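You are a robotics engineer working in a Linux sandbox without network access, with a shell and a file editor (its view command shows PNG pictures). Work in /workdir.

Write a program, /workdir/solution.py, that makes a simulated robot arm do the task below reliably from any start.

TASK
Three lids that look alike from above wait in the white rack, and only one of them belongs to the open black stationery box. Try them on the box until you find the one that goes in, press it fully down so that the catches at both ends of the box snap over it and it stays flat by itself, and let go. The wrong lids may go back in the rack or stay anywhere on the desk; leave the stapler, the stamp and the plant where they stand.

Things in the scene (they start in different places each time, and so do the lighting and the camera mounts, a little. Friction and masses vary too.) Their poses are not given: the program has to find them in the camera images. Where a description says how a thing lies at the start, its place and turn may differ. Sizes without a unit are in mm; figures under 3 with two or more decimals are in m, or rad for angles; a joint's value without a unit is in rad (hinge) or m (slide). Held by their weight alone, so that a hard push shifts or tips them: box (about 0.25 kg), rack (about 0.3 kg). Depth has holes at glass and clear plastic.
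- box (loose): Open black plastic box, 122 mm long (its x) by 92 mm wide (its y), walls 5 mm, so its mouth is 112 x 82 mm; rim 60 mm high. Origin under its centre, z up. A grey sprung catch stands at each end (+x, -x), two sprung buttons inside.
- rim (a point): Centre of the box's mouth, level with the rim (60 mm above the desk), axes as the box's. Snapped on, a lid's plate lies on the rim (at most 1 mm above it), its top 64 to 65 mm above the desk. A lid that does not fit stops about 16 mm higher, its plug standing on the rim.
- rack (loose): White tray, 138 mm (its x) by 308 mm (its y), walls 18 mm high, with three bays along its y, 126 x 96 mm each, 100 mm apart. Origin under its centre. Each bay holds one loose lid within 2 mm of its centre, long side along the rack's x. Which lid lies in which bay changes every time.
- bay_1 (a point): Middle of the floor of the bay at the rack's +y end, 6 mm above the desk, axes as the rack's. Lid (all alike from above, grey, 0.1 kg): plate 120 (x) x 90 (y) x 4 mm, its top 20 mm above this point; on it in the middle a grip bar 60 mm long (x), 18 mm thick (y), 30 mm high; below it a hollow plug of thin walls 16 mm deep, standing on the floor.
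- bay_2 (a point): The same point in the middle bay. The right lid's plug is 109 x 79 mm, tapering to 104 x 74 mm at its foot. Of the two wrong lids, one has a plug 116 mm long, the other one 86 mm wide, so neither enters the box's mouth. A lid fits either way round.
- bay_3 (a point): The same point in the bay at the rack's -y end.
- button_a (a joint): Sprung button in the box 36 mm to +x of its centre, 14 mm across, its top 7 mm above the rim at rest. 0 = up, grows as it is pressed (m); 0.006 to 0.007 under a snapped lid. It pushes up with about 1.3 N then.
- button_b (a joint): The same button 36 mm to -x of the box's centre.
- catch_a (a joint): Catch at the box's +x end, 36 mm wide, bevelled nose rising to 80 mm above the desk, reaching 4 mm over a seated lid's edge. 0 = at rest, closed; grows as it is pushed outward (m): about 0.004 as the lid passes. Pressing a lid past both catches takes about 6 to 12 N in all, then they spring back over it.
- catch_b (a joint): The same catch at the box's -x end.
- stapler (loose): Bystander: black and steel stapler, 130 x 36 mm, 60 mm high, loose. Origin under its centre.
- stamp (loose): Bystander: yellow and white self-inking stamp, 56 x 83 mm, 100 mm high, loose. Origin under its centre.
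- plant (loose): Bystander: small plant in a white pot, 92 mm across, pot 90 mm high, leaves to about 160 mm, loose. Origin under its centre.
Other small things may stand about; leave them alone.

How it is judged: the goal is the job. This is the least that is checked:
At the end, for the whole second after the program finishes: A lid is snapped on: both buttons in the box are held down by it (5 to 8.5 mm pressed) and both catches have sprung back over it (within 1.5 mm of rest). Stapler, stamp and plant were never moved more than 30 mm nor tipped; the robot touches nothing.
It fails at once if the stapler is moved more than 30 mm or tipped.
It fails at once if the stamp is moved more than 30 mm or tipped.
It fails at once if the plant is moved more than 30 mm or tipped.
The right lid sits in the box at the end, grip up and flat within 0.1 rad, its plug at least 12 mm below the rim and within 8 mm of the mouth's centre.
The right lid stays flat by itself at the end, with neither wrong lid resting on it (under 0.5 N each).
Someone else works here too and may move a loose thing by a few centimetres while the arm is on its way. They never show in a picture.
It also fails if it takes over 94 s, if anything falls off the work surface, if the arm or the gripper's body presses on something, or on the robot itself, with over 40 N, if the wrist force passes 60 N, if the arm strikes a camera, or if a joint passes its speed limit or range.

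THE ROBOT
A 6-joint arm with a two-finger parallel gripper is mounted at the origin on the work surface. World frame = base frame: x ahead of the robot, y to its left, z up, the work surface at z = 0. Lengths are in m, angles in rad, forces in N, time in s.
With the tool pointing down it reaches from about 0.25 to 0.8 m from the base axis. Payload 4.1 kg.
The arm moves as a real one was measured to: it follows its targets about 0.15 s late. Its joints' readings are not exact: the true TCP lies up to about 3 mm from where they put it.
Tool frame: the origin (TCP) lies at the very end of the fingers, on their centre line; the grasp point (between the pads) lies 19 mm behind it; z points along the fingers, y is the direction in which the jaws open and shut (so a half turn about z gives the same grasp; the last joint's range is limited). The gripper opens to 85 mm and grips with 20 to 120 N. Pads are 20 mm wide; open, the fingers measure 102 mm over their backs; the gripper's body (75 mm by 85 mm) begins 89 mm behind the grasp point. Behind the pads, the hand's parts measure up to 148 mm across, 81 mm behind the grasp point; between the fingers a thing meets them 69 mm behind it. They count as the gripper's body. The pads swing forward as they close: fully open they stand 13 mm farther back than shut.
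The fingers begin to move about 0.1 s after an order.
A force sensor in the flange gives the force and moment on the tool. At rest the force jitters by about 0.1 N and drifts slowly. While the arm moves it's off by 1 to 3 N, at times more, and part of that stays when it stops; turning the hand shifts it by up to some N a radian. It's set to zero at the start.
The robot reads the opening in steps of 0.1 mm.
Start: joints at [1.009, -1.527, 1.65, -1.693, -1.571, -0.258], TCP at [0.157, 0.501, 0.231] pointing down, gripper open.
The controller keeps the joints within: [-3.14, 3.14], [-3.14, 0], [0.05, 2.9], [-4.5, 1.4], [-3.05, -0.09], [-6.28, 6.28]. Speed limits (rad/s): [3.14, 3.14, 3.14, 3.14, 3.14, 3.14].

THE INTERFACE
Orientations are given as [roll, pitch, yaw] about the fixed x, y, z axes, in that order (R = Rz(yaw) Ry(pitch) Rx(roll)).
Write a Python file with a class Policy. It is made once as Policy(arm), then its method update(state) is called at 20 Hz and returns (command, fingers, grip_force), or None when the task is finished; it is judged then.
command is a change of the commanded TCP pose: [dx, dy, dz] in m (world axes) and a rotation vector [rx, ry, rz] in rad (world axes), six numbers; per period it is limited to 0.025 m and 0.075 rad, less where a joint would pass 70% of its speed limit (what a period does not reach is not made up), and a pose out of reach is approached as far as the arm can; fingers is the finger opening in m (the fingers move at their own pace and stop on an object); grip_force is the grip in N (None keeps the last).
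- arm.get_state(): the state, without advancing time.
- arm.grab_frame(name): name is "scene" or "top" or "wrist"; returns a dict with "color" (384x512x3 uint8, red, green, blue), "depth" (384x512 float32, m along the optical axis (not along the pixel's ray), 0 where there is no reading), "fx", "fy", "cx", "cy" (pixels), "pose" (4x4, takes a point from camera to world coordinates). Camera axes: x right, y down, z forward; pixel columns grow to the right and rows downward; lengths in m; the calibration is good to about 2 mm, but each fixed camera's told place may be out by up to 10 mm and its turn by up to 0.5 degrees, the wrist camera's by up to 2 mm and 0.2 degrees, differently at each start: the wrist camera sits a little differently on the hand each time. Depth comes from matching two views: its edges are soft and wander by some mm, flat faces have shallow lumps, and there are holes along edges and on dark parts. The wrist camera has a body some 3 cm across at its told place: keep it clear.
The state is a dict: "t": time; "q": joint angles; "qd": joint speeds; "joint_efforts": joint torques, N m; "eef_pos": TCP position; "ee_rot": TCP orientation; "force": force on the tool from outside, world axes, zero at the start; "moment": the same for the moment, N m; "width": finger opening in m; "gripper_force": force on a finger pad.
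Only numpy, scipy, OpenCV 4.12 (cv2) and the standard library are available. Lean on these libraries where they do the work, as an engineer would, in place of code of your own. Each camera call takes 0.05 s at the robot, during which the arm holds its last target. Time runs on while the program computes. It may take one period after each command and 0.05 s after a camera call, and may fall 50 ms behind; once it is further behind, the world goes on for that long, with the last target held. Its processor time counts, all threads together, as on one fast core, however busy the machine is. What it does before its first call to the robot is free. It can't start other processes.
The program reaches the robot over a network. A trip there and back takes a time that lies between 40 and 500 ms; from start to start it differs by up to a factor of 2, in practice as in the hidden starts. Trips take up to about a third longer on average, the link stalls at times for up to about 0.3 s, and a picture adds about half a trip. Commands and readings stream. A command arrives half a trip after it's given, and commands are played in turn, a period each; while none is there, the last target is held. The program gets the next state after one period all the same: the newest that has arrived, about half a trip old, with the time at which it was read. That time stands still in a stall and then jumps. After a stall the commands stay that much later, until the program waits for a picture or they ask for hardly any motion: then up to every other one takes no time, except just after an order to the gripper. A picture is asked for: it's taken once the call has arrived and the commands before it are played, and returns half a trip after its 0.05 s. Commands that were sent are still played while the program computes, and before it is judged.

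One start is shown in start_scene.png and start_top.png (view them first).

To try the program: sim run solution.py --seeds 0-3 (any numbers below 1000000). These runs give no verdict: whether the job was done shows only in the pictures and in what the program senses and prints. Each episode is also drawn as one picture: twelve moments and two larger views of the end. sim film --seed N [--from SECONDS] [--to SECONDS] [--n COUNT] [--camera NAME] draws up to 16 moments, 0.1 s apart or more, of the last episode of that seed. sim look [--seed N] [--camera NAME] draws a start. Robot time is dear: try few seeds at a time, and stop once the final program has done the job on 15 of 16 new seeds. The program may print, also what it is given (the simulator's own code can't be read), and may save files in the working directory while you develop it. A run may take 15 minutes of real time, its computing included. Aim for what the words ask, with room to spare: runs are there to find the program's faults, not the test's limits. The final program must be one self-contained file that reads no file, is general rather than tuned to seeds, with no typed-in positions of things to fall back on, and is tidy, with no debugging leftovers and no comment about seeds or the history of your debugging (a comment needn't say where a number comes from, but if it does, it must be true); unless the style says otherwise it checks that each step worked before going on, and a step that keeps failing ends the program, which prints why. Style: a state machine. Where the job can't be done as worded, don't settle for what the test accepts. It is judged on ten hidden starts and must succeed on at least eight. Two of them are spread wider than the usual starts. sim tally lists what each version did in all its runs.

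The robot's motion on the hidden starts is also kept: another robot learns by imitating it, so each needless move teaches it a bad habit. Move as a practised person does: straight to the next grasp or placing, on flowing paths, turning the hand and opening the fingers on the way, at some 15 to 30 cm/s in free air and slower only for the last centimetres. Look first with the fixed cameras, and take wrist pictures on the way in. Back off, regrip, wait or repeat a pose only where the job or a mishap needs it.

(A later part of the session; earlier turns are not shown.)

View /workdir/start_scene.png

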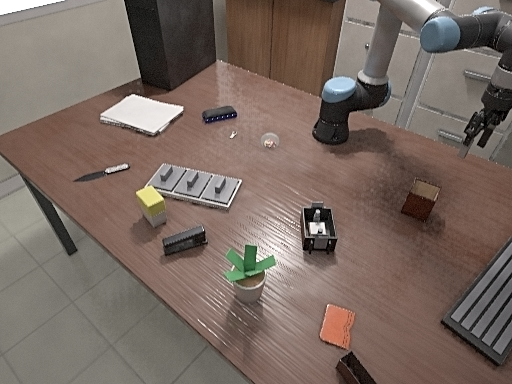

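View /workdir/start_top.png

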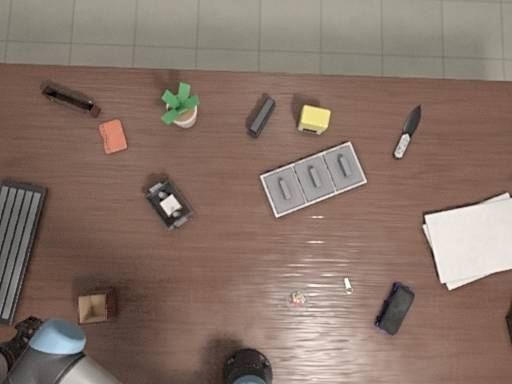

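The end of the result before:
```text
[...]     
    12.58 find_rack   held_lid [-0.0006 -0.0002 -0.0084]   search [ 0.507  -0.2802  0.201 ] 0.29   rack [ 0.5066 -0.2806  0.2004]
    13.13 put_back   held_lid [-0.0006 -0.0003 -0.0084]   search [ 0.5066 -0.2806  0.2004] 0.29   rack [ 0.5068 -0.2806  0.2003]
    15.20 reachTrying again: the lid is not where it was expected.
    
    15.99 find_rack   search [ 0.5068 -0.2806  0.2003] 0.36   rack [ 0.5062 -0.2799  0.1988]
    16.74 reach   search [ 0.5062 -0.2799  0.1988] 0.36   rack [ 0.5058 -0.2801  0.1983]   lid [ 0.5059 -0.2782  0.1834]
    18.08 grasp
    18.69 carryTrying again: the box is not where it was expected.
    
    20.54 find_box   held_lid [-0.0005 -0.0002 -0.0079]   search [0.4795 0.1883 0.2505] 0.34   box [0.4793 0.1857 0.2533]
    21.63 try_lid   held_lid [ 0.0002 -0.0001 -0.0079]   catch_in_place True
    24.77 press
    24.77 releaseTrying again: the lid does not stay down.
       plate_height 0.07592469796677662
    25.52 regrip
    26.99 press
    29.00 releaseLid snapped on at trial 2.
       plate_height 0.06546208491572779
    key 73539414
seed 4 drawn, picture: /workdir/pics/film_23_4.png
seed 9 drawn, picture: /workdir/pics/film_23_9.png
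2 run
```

```bash
cd /workdir; sed -n 1,150p solution.py; python3 -m pyflakes solution.py 2>&1 | head; awk 'length>120' solution.py; sim run solution.py --seeds 100-107
```

```text
"""Find the lid that fits the stationery box by trying them in turn, and snap it on.

Poses on the desk are (x, y, yaw); poses of the downward-pointing hand are (x, y, z, yaw).
"""
from collections import Counter
from enum import Enum, auto

import cv2
import numpy as np
from scipy.optimize import least_squares
from scipy.spatial.transform import Rotation

cv2.setNumThreads(1)

# ------------------------------------------------------------------ geometry

RIM_Z = 0.060
CATCH_Z = 0.080
RACK_WALL_Z = 0.018
PLATE_IN_RACK_Z = 0.026     # top of a lid's plate: in the rack,
PLATE_SEATED_Z = 0.064      # lying on the box's rim,
PLATE_BLOCKED_Z = 0.080     # and with its plug standing on the rim
BAR_HEIGHT = 0.030
LID_DEPTH = 0.020           # from the top of the plate to the foot of the plug
BAY_Y = (0.1, 0.0, -0.1)

# A shape is a list of upright blocks: (x, y, half length, half width, top).
LID = [(0, 0, 0.060, 0.045, PLATE_IN_RACK_Z), (0, 0, 0.030, 0.009, PLATE_IN_RACK_Z + BAR_HEIGHT)]
BOX = [block for s in (1, -1) for block in (
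    (s * 0.0585, 0, 0.0025, 0.046, RIM_Z),      # end wall
    (0, s * 0.0435, 0.061, 0.0025, RIM_Z),      # side wall
    (s * 0.036, 0, 0.006, 0.006, 0.067),        # button
    (s * 0.063, 0, 0.005, 0.018, CATCH_Z))]     # catch
TRAY = [(0, 0, 0.069, 0.154, 0.006)] + [block for s in (1, -1) for block in (
    (s * 0.066, 0, 0.003, 0.154, RACK_WALL_Z),
    (0, s * 0.151, 0.069, 0.003, RACK_WALL_Z))]


def rack_shape(empty_bay=None):
    return TRAY + [(0, y, *block[2:]) for bay, y in enumerate(BAY_Y) if bay != empty_bay for block in LID]


def turn(yaw):
    return np.array([[np.cos(yaw), -np.sin(yaw)], [np.sin(yaw), np.cos(yaw)]])


def to_local(pose, xy):
    return (xy - pose[:2]) @ turn(pose[2])


def bay_pose(rack, bay):
    return np.r_[rack[:2] + turn(rack[2]) @ (0, BAY_Y[bay]), rack[2]]


def facing(pose, heading):
    """Of a symmetric thing's two poses, the one whose yaw is nearer to the heading."""
    return np.r_[pose[:2], heading + (pose[2] - heading + np.pi / 2) % np.pi - np.pi / 2]


def transformed(matrix, points):
    return points @ matrix[:3, :3].T + matrix[:3, 3]


def surface_distance(shape, pose, points):
    """Signed distance from each point to the shape standing at the pose."""
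    blocks = np.array(shape).T[:, :, None]
    x, y = to_local(pose, points[:, :2]).T
    out = np.stack([abs(x - blocks[0]) - blocks[2], abs(y - blocks[1]) - blocks[3], points[:, 2] - blocks[4]])
    return (np.sqrt((np.maximum(out, 0) ** 2).sum(0)) + np.minimum(out.max(0), 0)).min(0)


# ---------------------------------------------------------------- perception

CELL = 0.004                # grid of the height maps


def cloud(frame, step=1, mask=True):
    """World points of every step-th pixel of the mask that has a depth reading."""
    depth = (frame["depth"] * mask)[::step, ::step]
    v, u = np.nonzero(depth)
    z = depth[v, u]
    points = np.c_[(u * step - frame["cx"]) / frame["fx"] * z, (v * step - frame["cy"]) / frame["fy"] * z, z]
    return transformed(frame["pose"], points)


def desk_plane(points, band):
    """(a, b, c) of the desk z = a x + b y + c as the camera sees it, within band of z = 0."""
    near = points[abs(points[:, 2]) < band]
    near = near[::len(near) // 3000 + 1]
    if len(near) < 100:
        return np.zeros(3)
    design = np.c_[near[:, :2], np.ones(len(near))]
    plane = np.array([0, 0, np.percentile(near[:, 2], 35)])
    for share in (0.4, 0.25, 0.15):
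        on = abs(near[:, 2] - design @ plane) < share * band
        plane = np.linalg.lstsq(design[on], near[on, 2], rcond=None)[0]
    return plane


def levelled(points, plane):
    return np.c_[points[:, :2], points[:, 2] - points[:, :2] @ plane[:2] - plane[2]]


def relief(height, seen):
    """A height map less its local mean, and zero where nothing was seen."""
    def blur(image):
        return cv2.GaussianBlur(image.astype(np.float32), (0, 0), 3)
    return np.float32((height - blur(height * seen) / (blur(seen) + 1e-6)) * seen)


def search(shape, points, centre, reach, yaws):
    """Correlate the shape's relief with that of the points; return the best pose and its score."""
    blocks = np.array(shape)
    radius = int((np.hypot(*(abs(blocks[:, :2]) + blocks[:, 2:4]).T).max() + 0.02) / CELL)
    y, x = np.mgrid[-radius:radius + 1, -radius:radius + 1] * CELL
    model = np.max([top * ((abs(x - bx) < hx + CELL / 2) & (abs(y - by) < hy + CELL / 2))
                    for bx, by, hx, hy, top in shape], axis=0)
    template = relief(cv2.GaussianBlur(model, (0, 0), 1), np.ones_like(model))
    template /= (template * model).sum()

    slack = np.ceil(np.broadcast_to(reach, 2) / CELL).astype(int)
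    size = 2 * (slack + radius) + 1
    cells = np.rint((points[:, :2] - centre) / CELL).astype(int) + slack + radius
    inside = ((cells >= 0) & (cells < size)).all(1)
    height = np.full(size[0] * size[1], -1.0)
    np.maximum.at(height, cells[inside] @ (1, size[0]), np.maximum(points[inside, 2], 0))
    height = height.reshape(size[1], size[0])
    taller = cv2.dilate(np.uint8(height > blocks[:, 4].max() + 0.012), np.ones((3, 3), np.uint8))
    scene = relief(height, (height >= 0) & (taller == 0))

    found = []
    for yaw in yaws:
        spin = cv2.getRotationMatrix2D((radius, radius), -np.degrees(yaw), 1)
        scores = cv2.matchTemplate(scene, cv2.warpAffine(template, spin, template.shape), cv2.TM_CCORR)
        _, score, _, where = cv2.minMaxLoc(scores)
        found.append((np.r_[centre + (where - slack) * CELL, yaw], score))
    return max(found, key=lambda match: match[1])


def refine(shape, pose, points, lowest):
    """Fit the shape, starting at the pose, to the points near it and above the height lowest."""
    points = points[points[:, 2] > lowest]
    points = points[::len(points) // 6000 + 1]
    points = points[abs(surface_distance(shape, pose, points)) < 0.007]
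    if len(points) < 100:
        return None
    points = points[::len(points) // 2500 + 1]
    return least_squares(lambda p: surface_distance(shape, p, points), pose, x_scale=(1, 1, 15),
                         loss="soft_l1", f_scale=0.0015, ftol=1e-4, max_nfev=12).x

seed 100: ran (12.61 s)
  peaks (forces smoothed over 0.04 s; joint_speed as a share of its limit): {'wrist_N': 20.9, 'joint_speed': 0.21}
  printed:
    Lid snapped on at trial 1.
seed 101: ran (21.41 s)
  peaks (forces smoothed over 0.04 s; joint_speed as a share of its limit): {'wrist_N': 23.04, 'joint_speed': 0.24}
  printed:
    Lid snapped on at trial 2.
seed 102: ran (20.82 s, 0.06 s of it while the program computed)
  peaks (forces smoothed over 0.04 s; joint_speed as a share of its limit): {'wrist_N': 25.54, 'joint_speed': 0.19}
  printed:
    Lid snapped on at trial 2.
seed 103: ran (31.19 s)
  peaks (forces smoothed over 0.04 s; joint_speed as a share of its limit): {'wrist_N': 21.81, 'joint_speed': 0.22}
  printed:
    Lid snapped on at trial 3.
seed 104: ran (11.52 s)
  peaks (forces smoothed over 0.04 s; joint_speed as a share of its limit): {'wrist_N': 27.34, 'joint_speed': 0.23}
  printed:
    Lid snapped on at trial 1.
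seed 105: ran (11.0 s)
  peaks (forces smoothed over 0.04 s; joint_speed as a share of its limit): {'wrist_N': 30.26, 'joint_speed': 0.23}
  printed:
    Lid snapped on at trial 1.
seed 106: ran (12.23 s)
  peaks (forces smoothed over 0.04 s; joint_speed as a share of its limit): {'wrist_N': 22.22, 'joint_speed': 0.24}
  printed:
    Lid snapped on at trial 1.
seed 107: ran (12.22 s)
  peaks (forces smoothed over 0.04 s; joint_speed as a share of its limit): {'wrist_N': 23.65, 'joint_speed': 0.2}
  printed:
    Lid snapped on at trial 1.
seed 100 drawn, picture: /workdir/pics/film_31_100.png
seed 101 drawn, picture: /workdir/pics/film_31_101.png
seed 102 drawn, picture: /workdir/pics/film_31_102.png
seed 103 drawn, picture: /workdir/pics/film_31_103.png
seed 104 drawn, picture: /workdir/pics/film_31_104.png
seed 105 drawn, picture: /workdir/pics/film_31_105.png
seed 106 drawn, picture: /workdir/pics/film_31_106.png
seed 107 drawn, picture: /workdir/pics/film_31_107.png
8 run
```

```bash
cd /workdir; sim run solution.py --seeds 108-115 | grep -v drawn; python3 - <<'E'
import cv2,glob,numpy as np
for name,r in (("a.png",range(100,108)),("b.png",range(108,116))):
    T=[]
    for s in r:
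        im=cv2.imread(sorted(glob.glob("pics/film_*_%d.png"%s))[-1])
        t=np.hstack([np.vstack([im[:225,:300],im[450:675,900:]]),im[675:,150:400],im[675:,690:1140]]).copy(); cv2.putText(t,str(s),(310,25),0,.7,(0,255,0),2); T.append(t)
    cv2.imwrite(name,np.vstack([np.hstack(T[i:i+2]) for i in range(0,8,2)]))
E
sim tally
```

View /workdir/a.png

View /workdir/b.png

```text
seed 108: ran (11.94 s)
  peaks (forces smoothed over 0.04 s; joint_speed as a share of its limit): {'wrist_N': 26.02, 'joint_speed': 0.24}
  printed:
    Lid snapped on at trial 1.
seed 109: ran (29.89 s)
  peaks (forces smoothed over 0.04 s; joint_speed as a share of its limit): {'wrist_N': 22.3, 'joint_speed': 0.23}
  printed:
    Lid snapped on at trial 3.
seed 110: ran (32.45 s)
  peaks (forces smoothed over 0.04 s; joint_speed as a share of its limit): {'wrist_N': 24.08, 'joint_speed': 0.24}
  printed:
    Lid snapped on at trial 3.
seed 111: ran (22.32 s, 0.05 s of it while the program computed)
  peaks (forces smoothed over 0.04 s; joint_speed as a share of its limit): {'wrist_N': 19.66, 'joint_speed': 0.2}
  printed:
    Lid snapped on at trial 2.
seed 112: ran (11.12 s, 0.05 s of it while the program computed)
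  peaks (forces smoothed over 0.04 s; joint_speed as a share of its limit): {'wrist_N': 28.04, 'joint_speed': 0.25}
  printed:
    Lid snapped on at trial 1.
seed 113: ran (32.1 s)
  peaks (forces smoothed over 0.04 s; joint_speed as a share of its limit): {'wrist_N': 31.63, 'joint_speed': 0.24}
  printed:
    Lid snapped on at trial 3.
seed 114: ran (20.92 s, 0.06 s of it while the program computed)
  peaks (forces smoothed over 0.04 s; joint_speed as a share of its limit): {'wrist_N': 29.47, 'joint_speed': 0.27}
  printed:
    Lid snapped on at trial 2.
seed 115: ran (21.29 s)
  peaks (forces smoothed over 0.04 s; joint_speed as a share of its limit): {'wrist_N': 25.01, 'joint_speed': 0.23}
  printed:
    Lid snapped on at trial 2.
8 run
version 1, cap.py: 8 runs, on seeds 0-7; peak wrist force 0 N, highest fall 0 mm
version 2, exp.py: 3 runs, on seeds 0-2; peak wrist force 22 N, highest fall 0 mm
version 3, dev.py: 4 runs, on seeds 0-3; peak wrist force 28 N, highest fall 0 mm
version 4, dev.py: 6 runs, on seeds 4-9; peak wrist force 37 N, highest fall 0 mm
version 5, dev_inj.py: 2 runs, on seeds 4,9; peak wrist force 29 N, highest fall 0 mm
version 6, solution.py as it stands: 16 runs, on seeds 100-115; peak wrist force 32 N, highest fall 0 mm
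```

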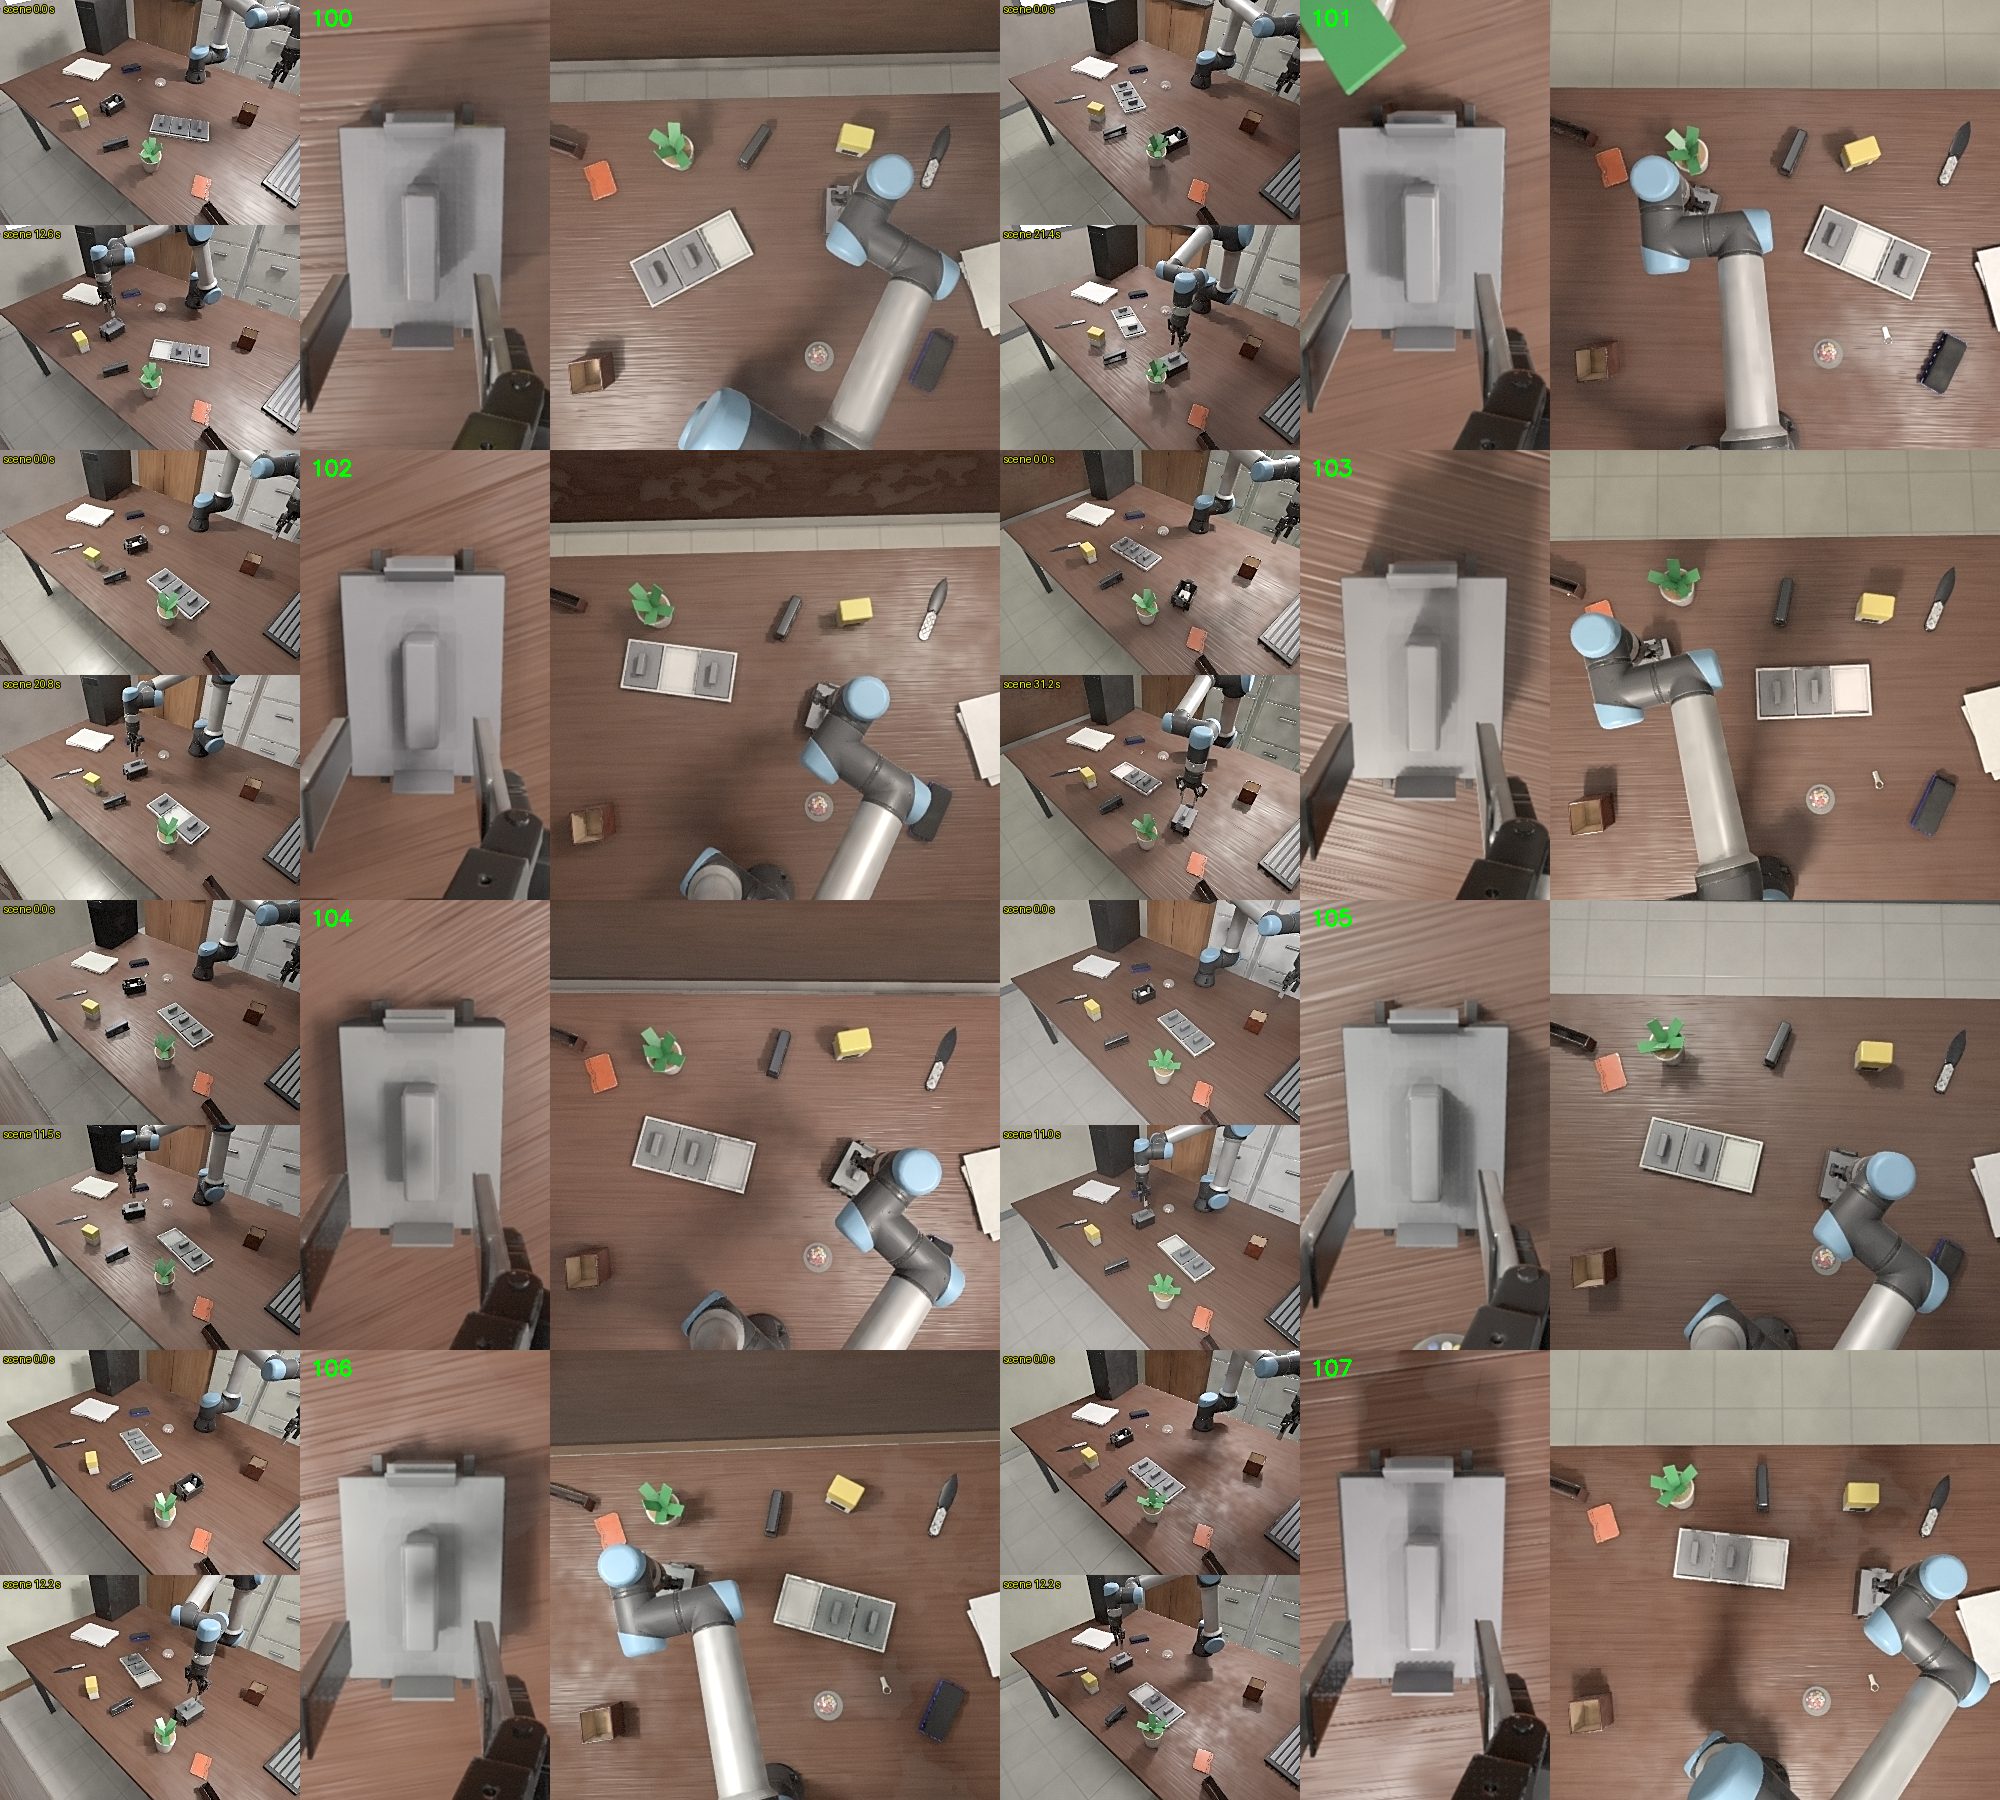

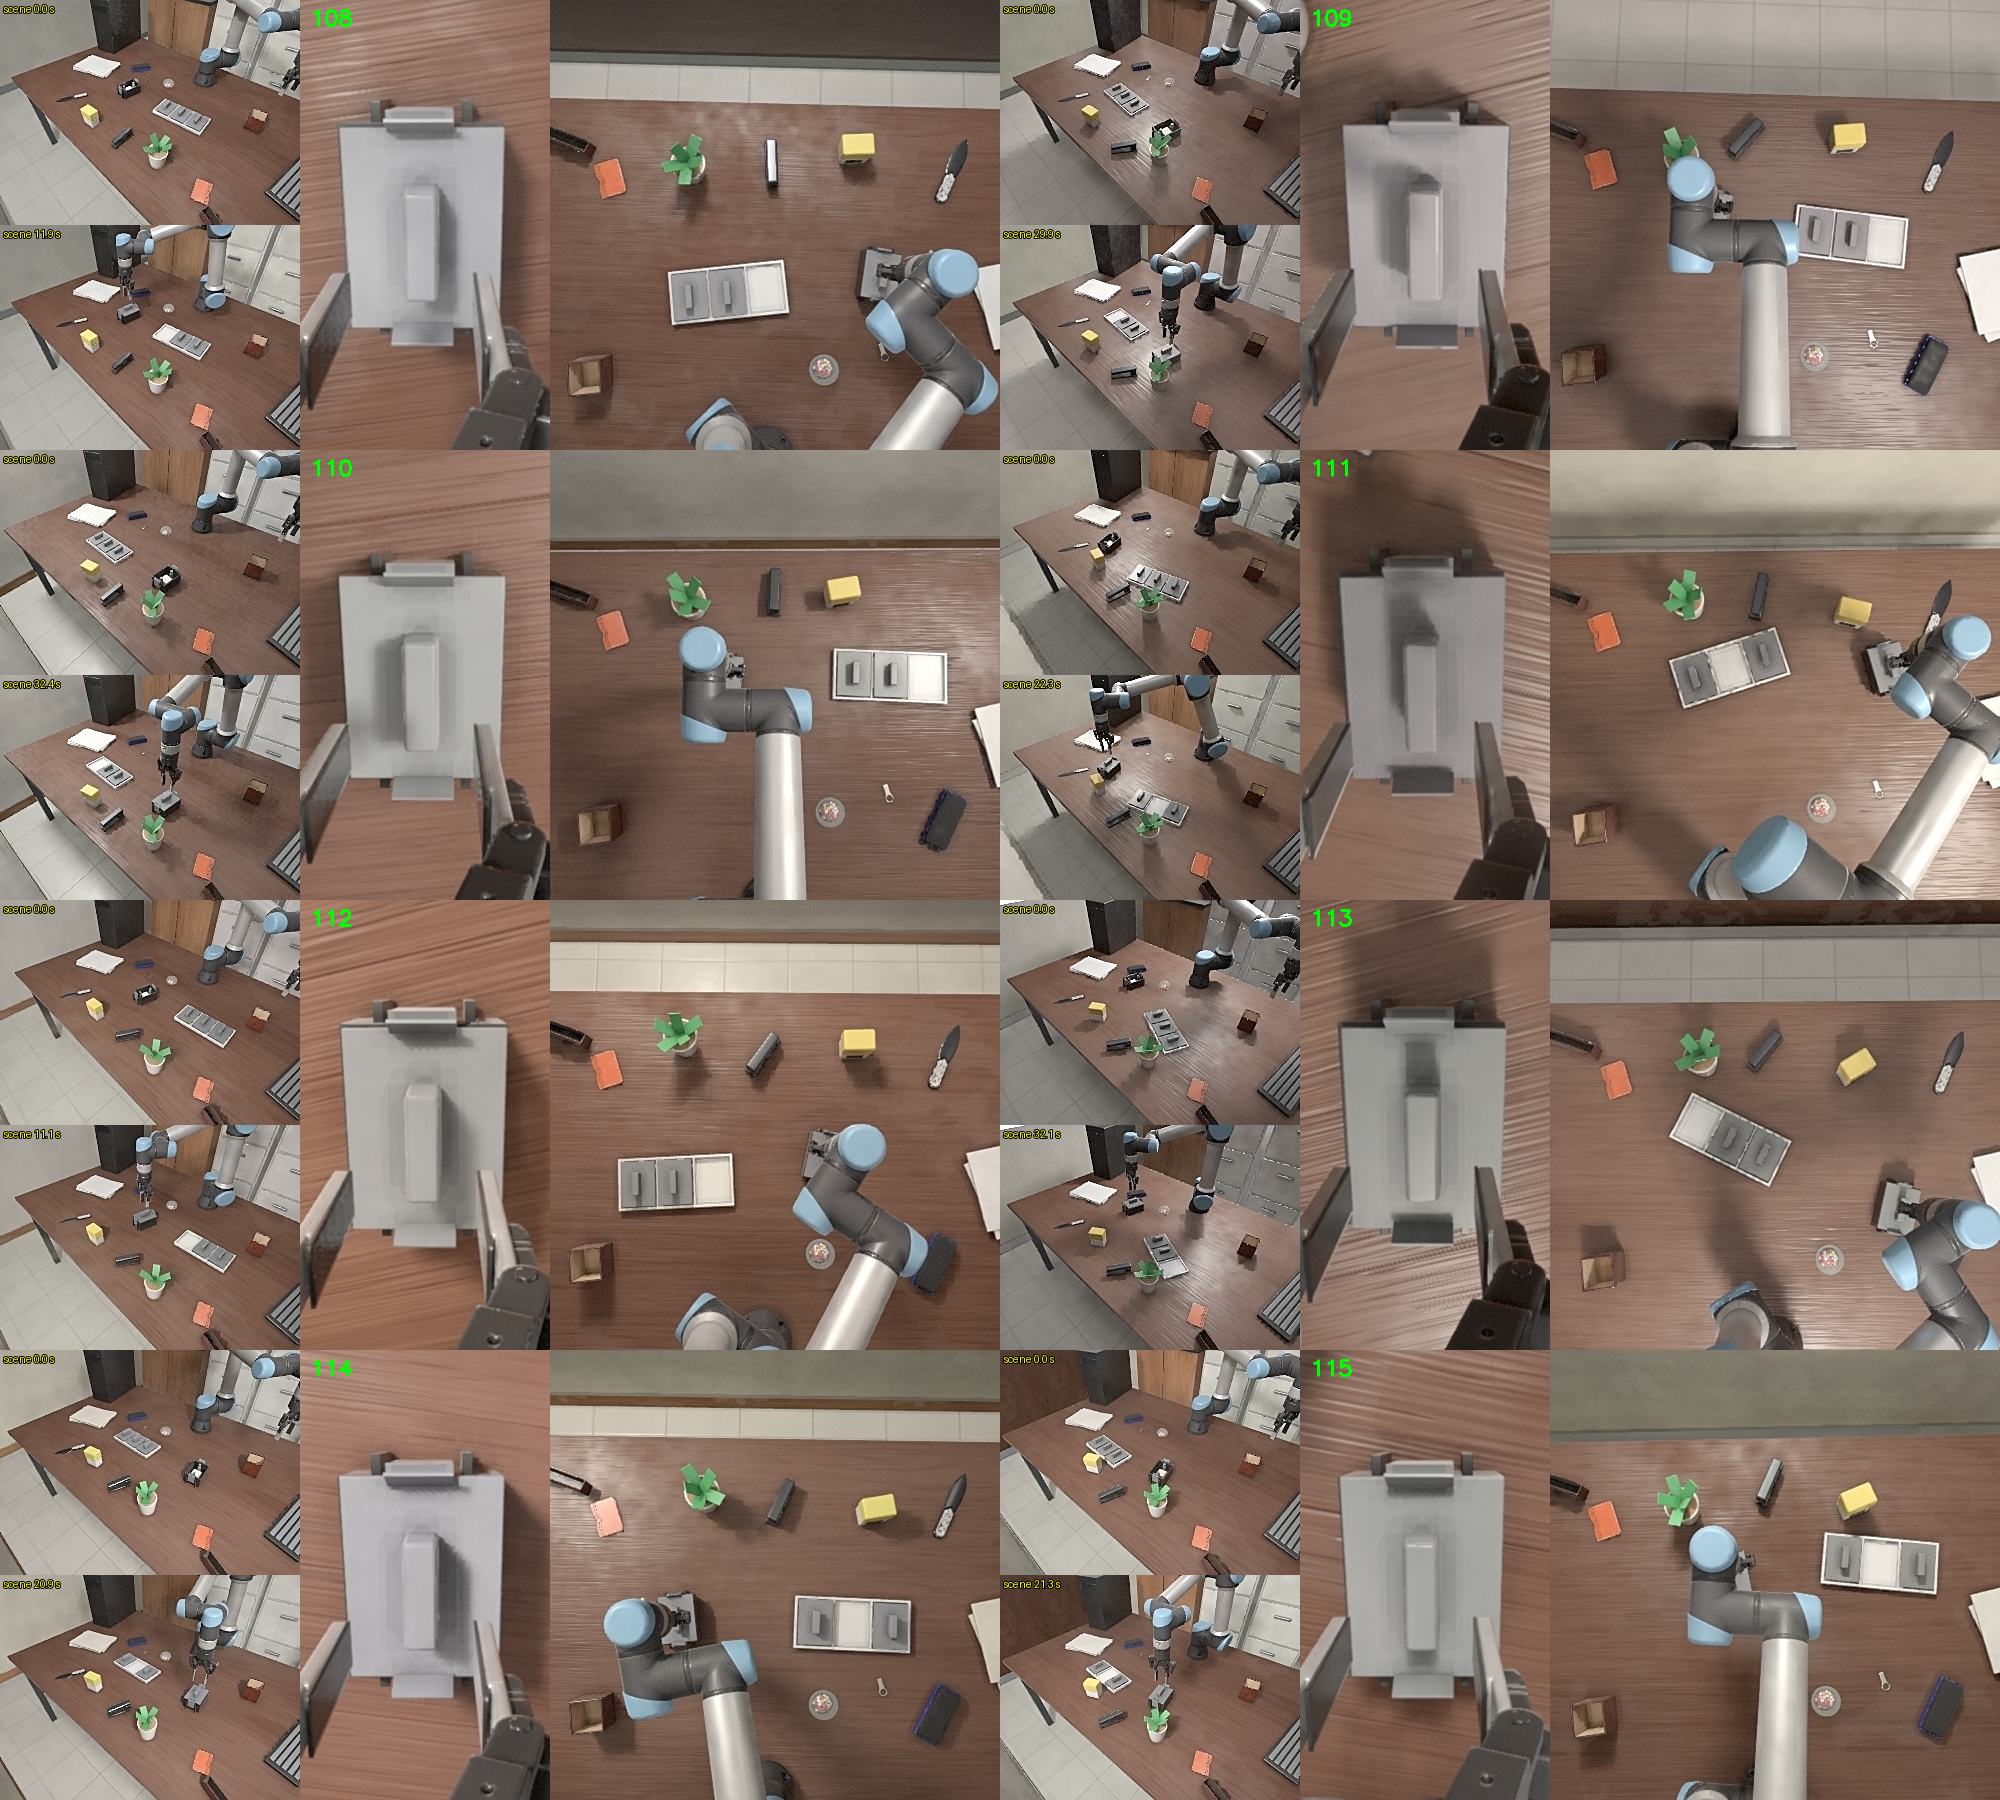

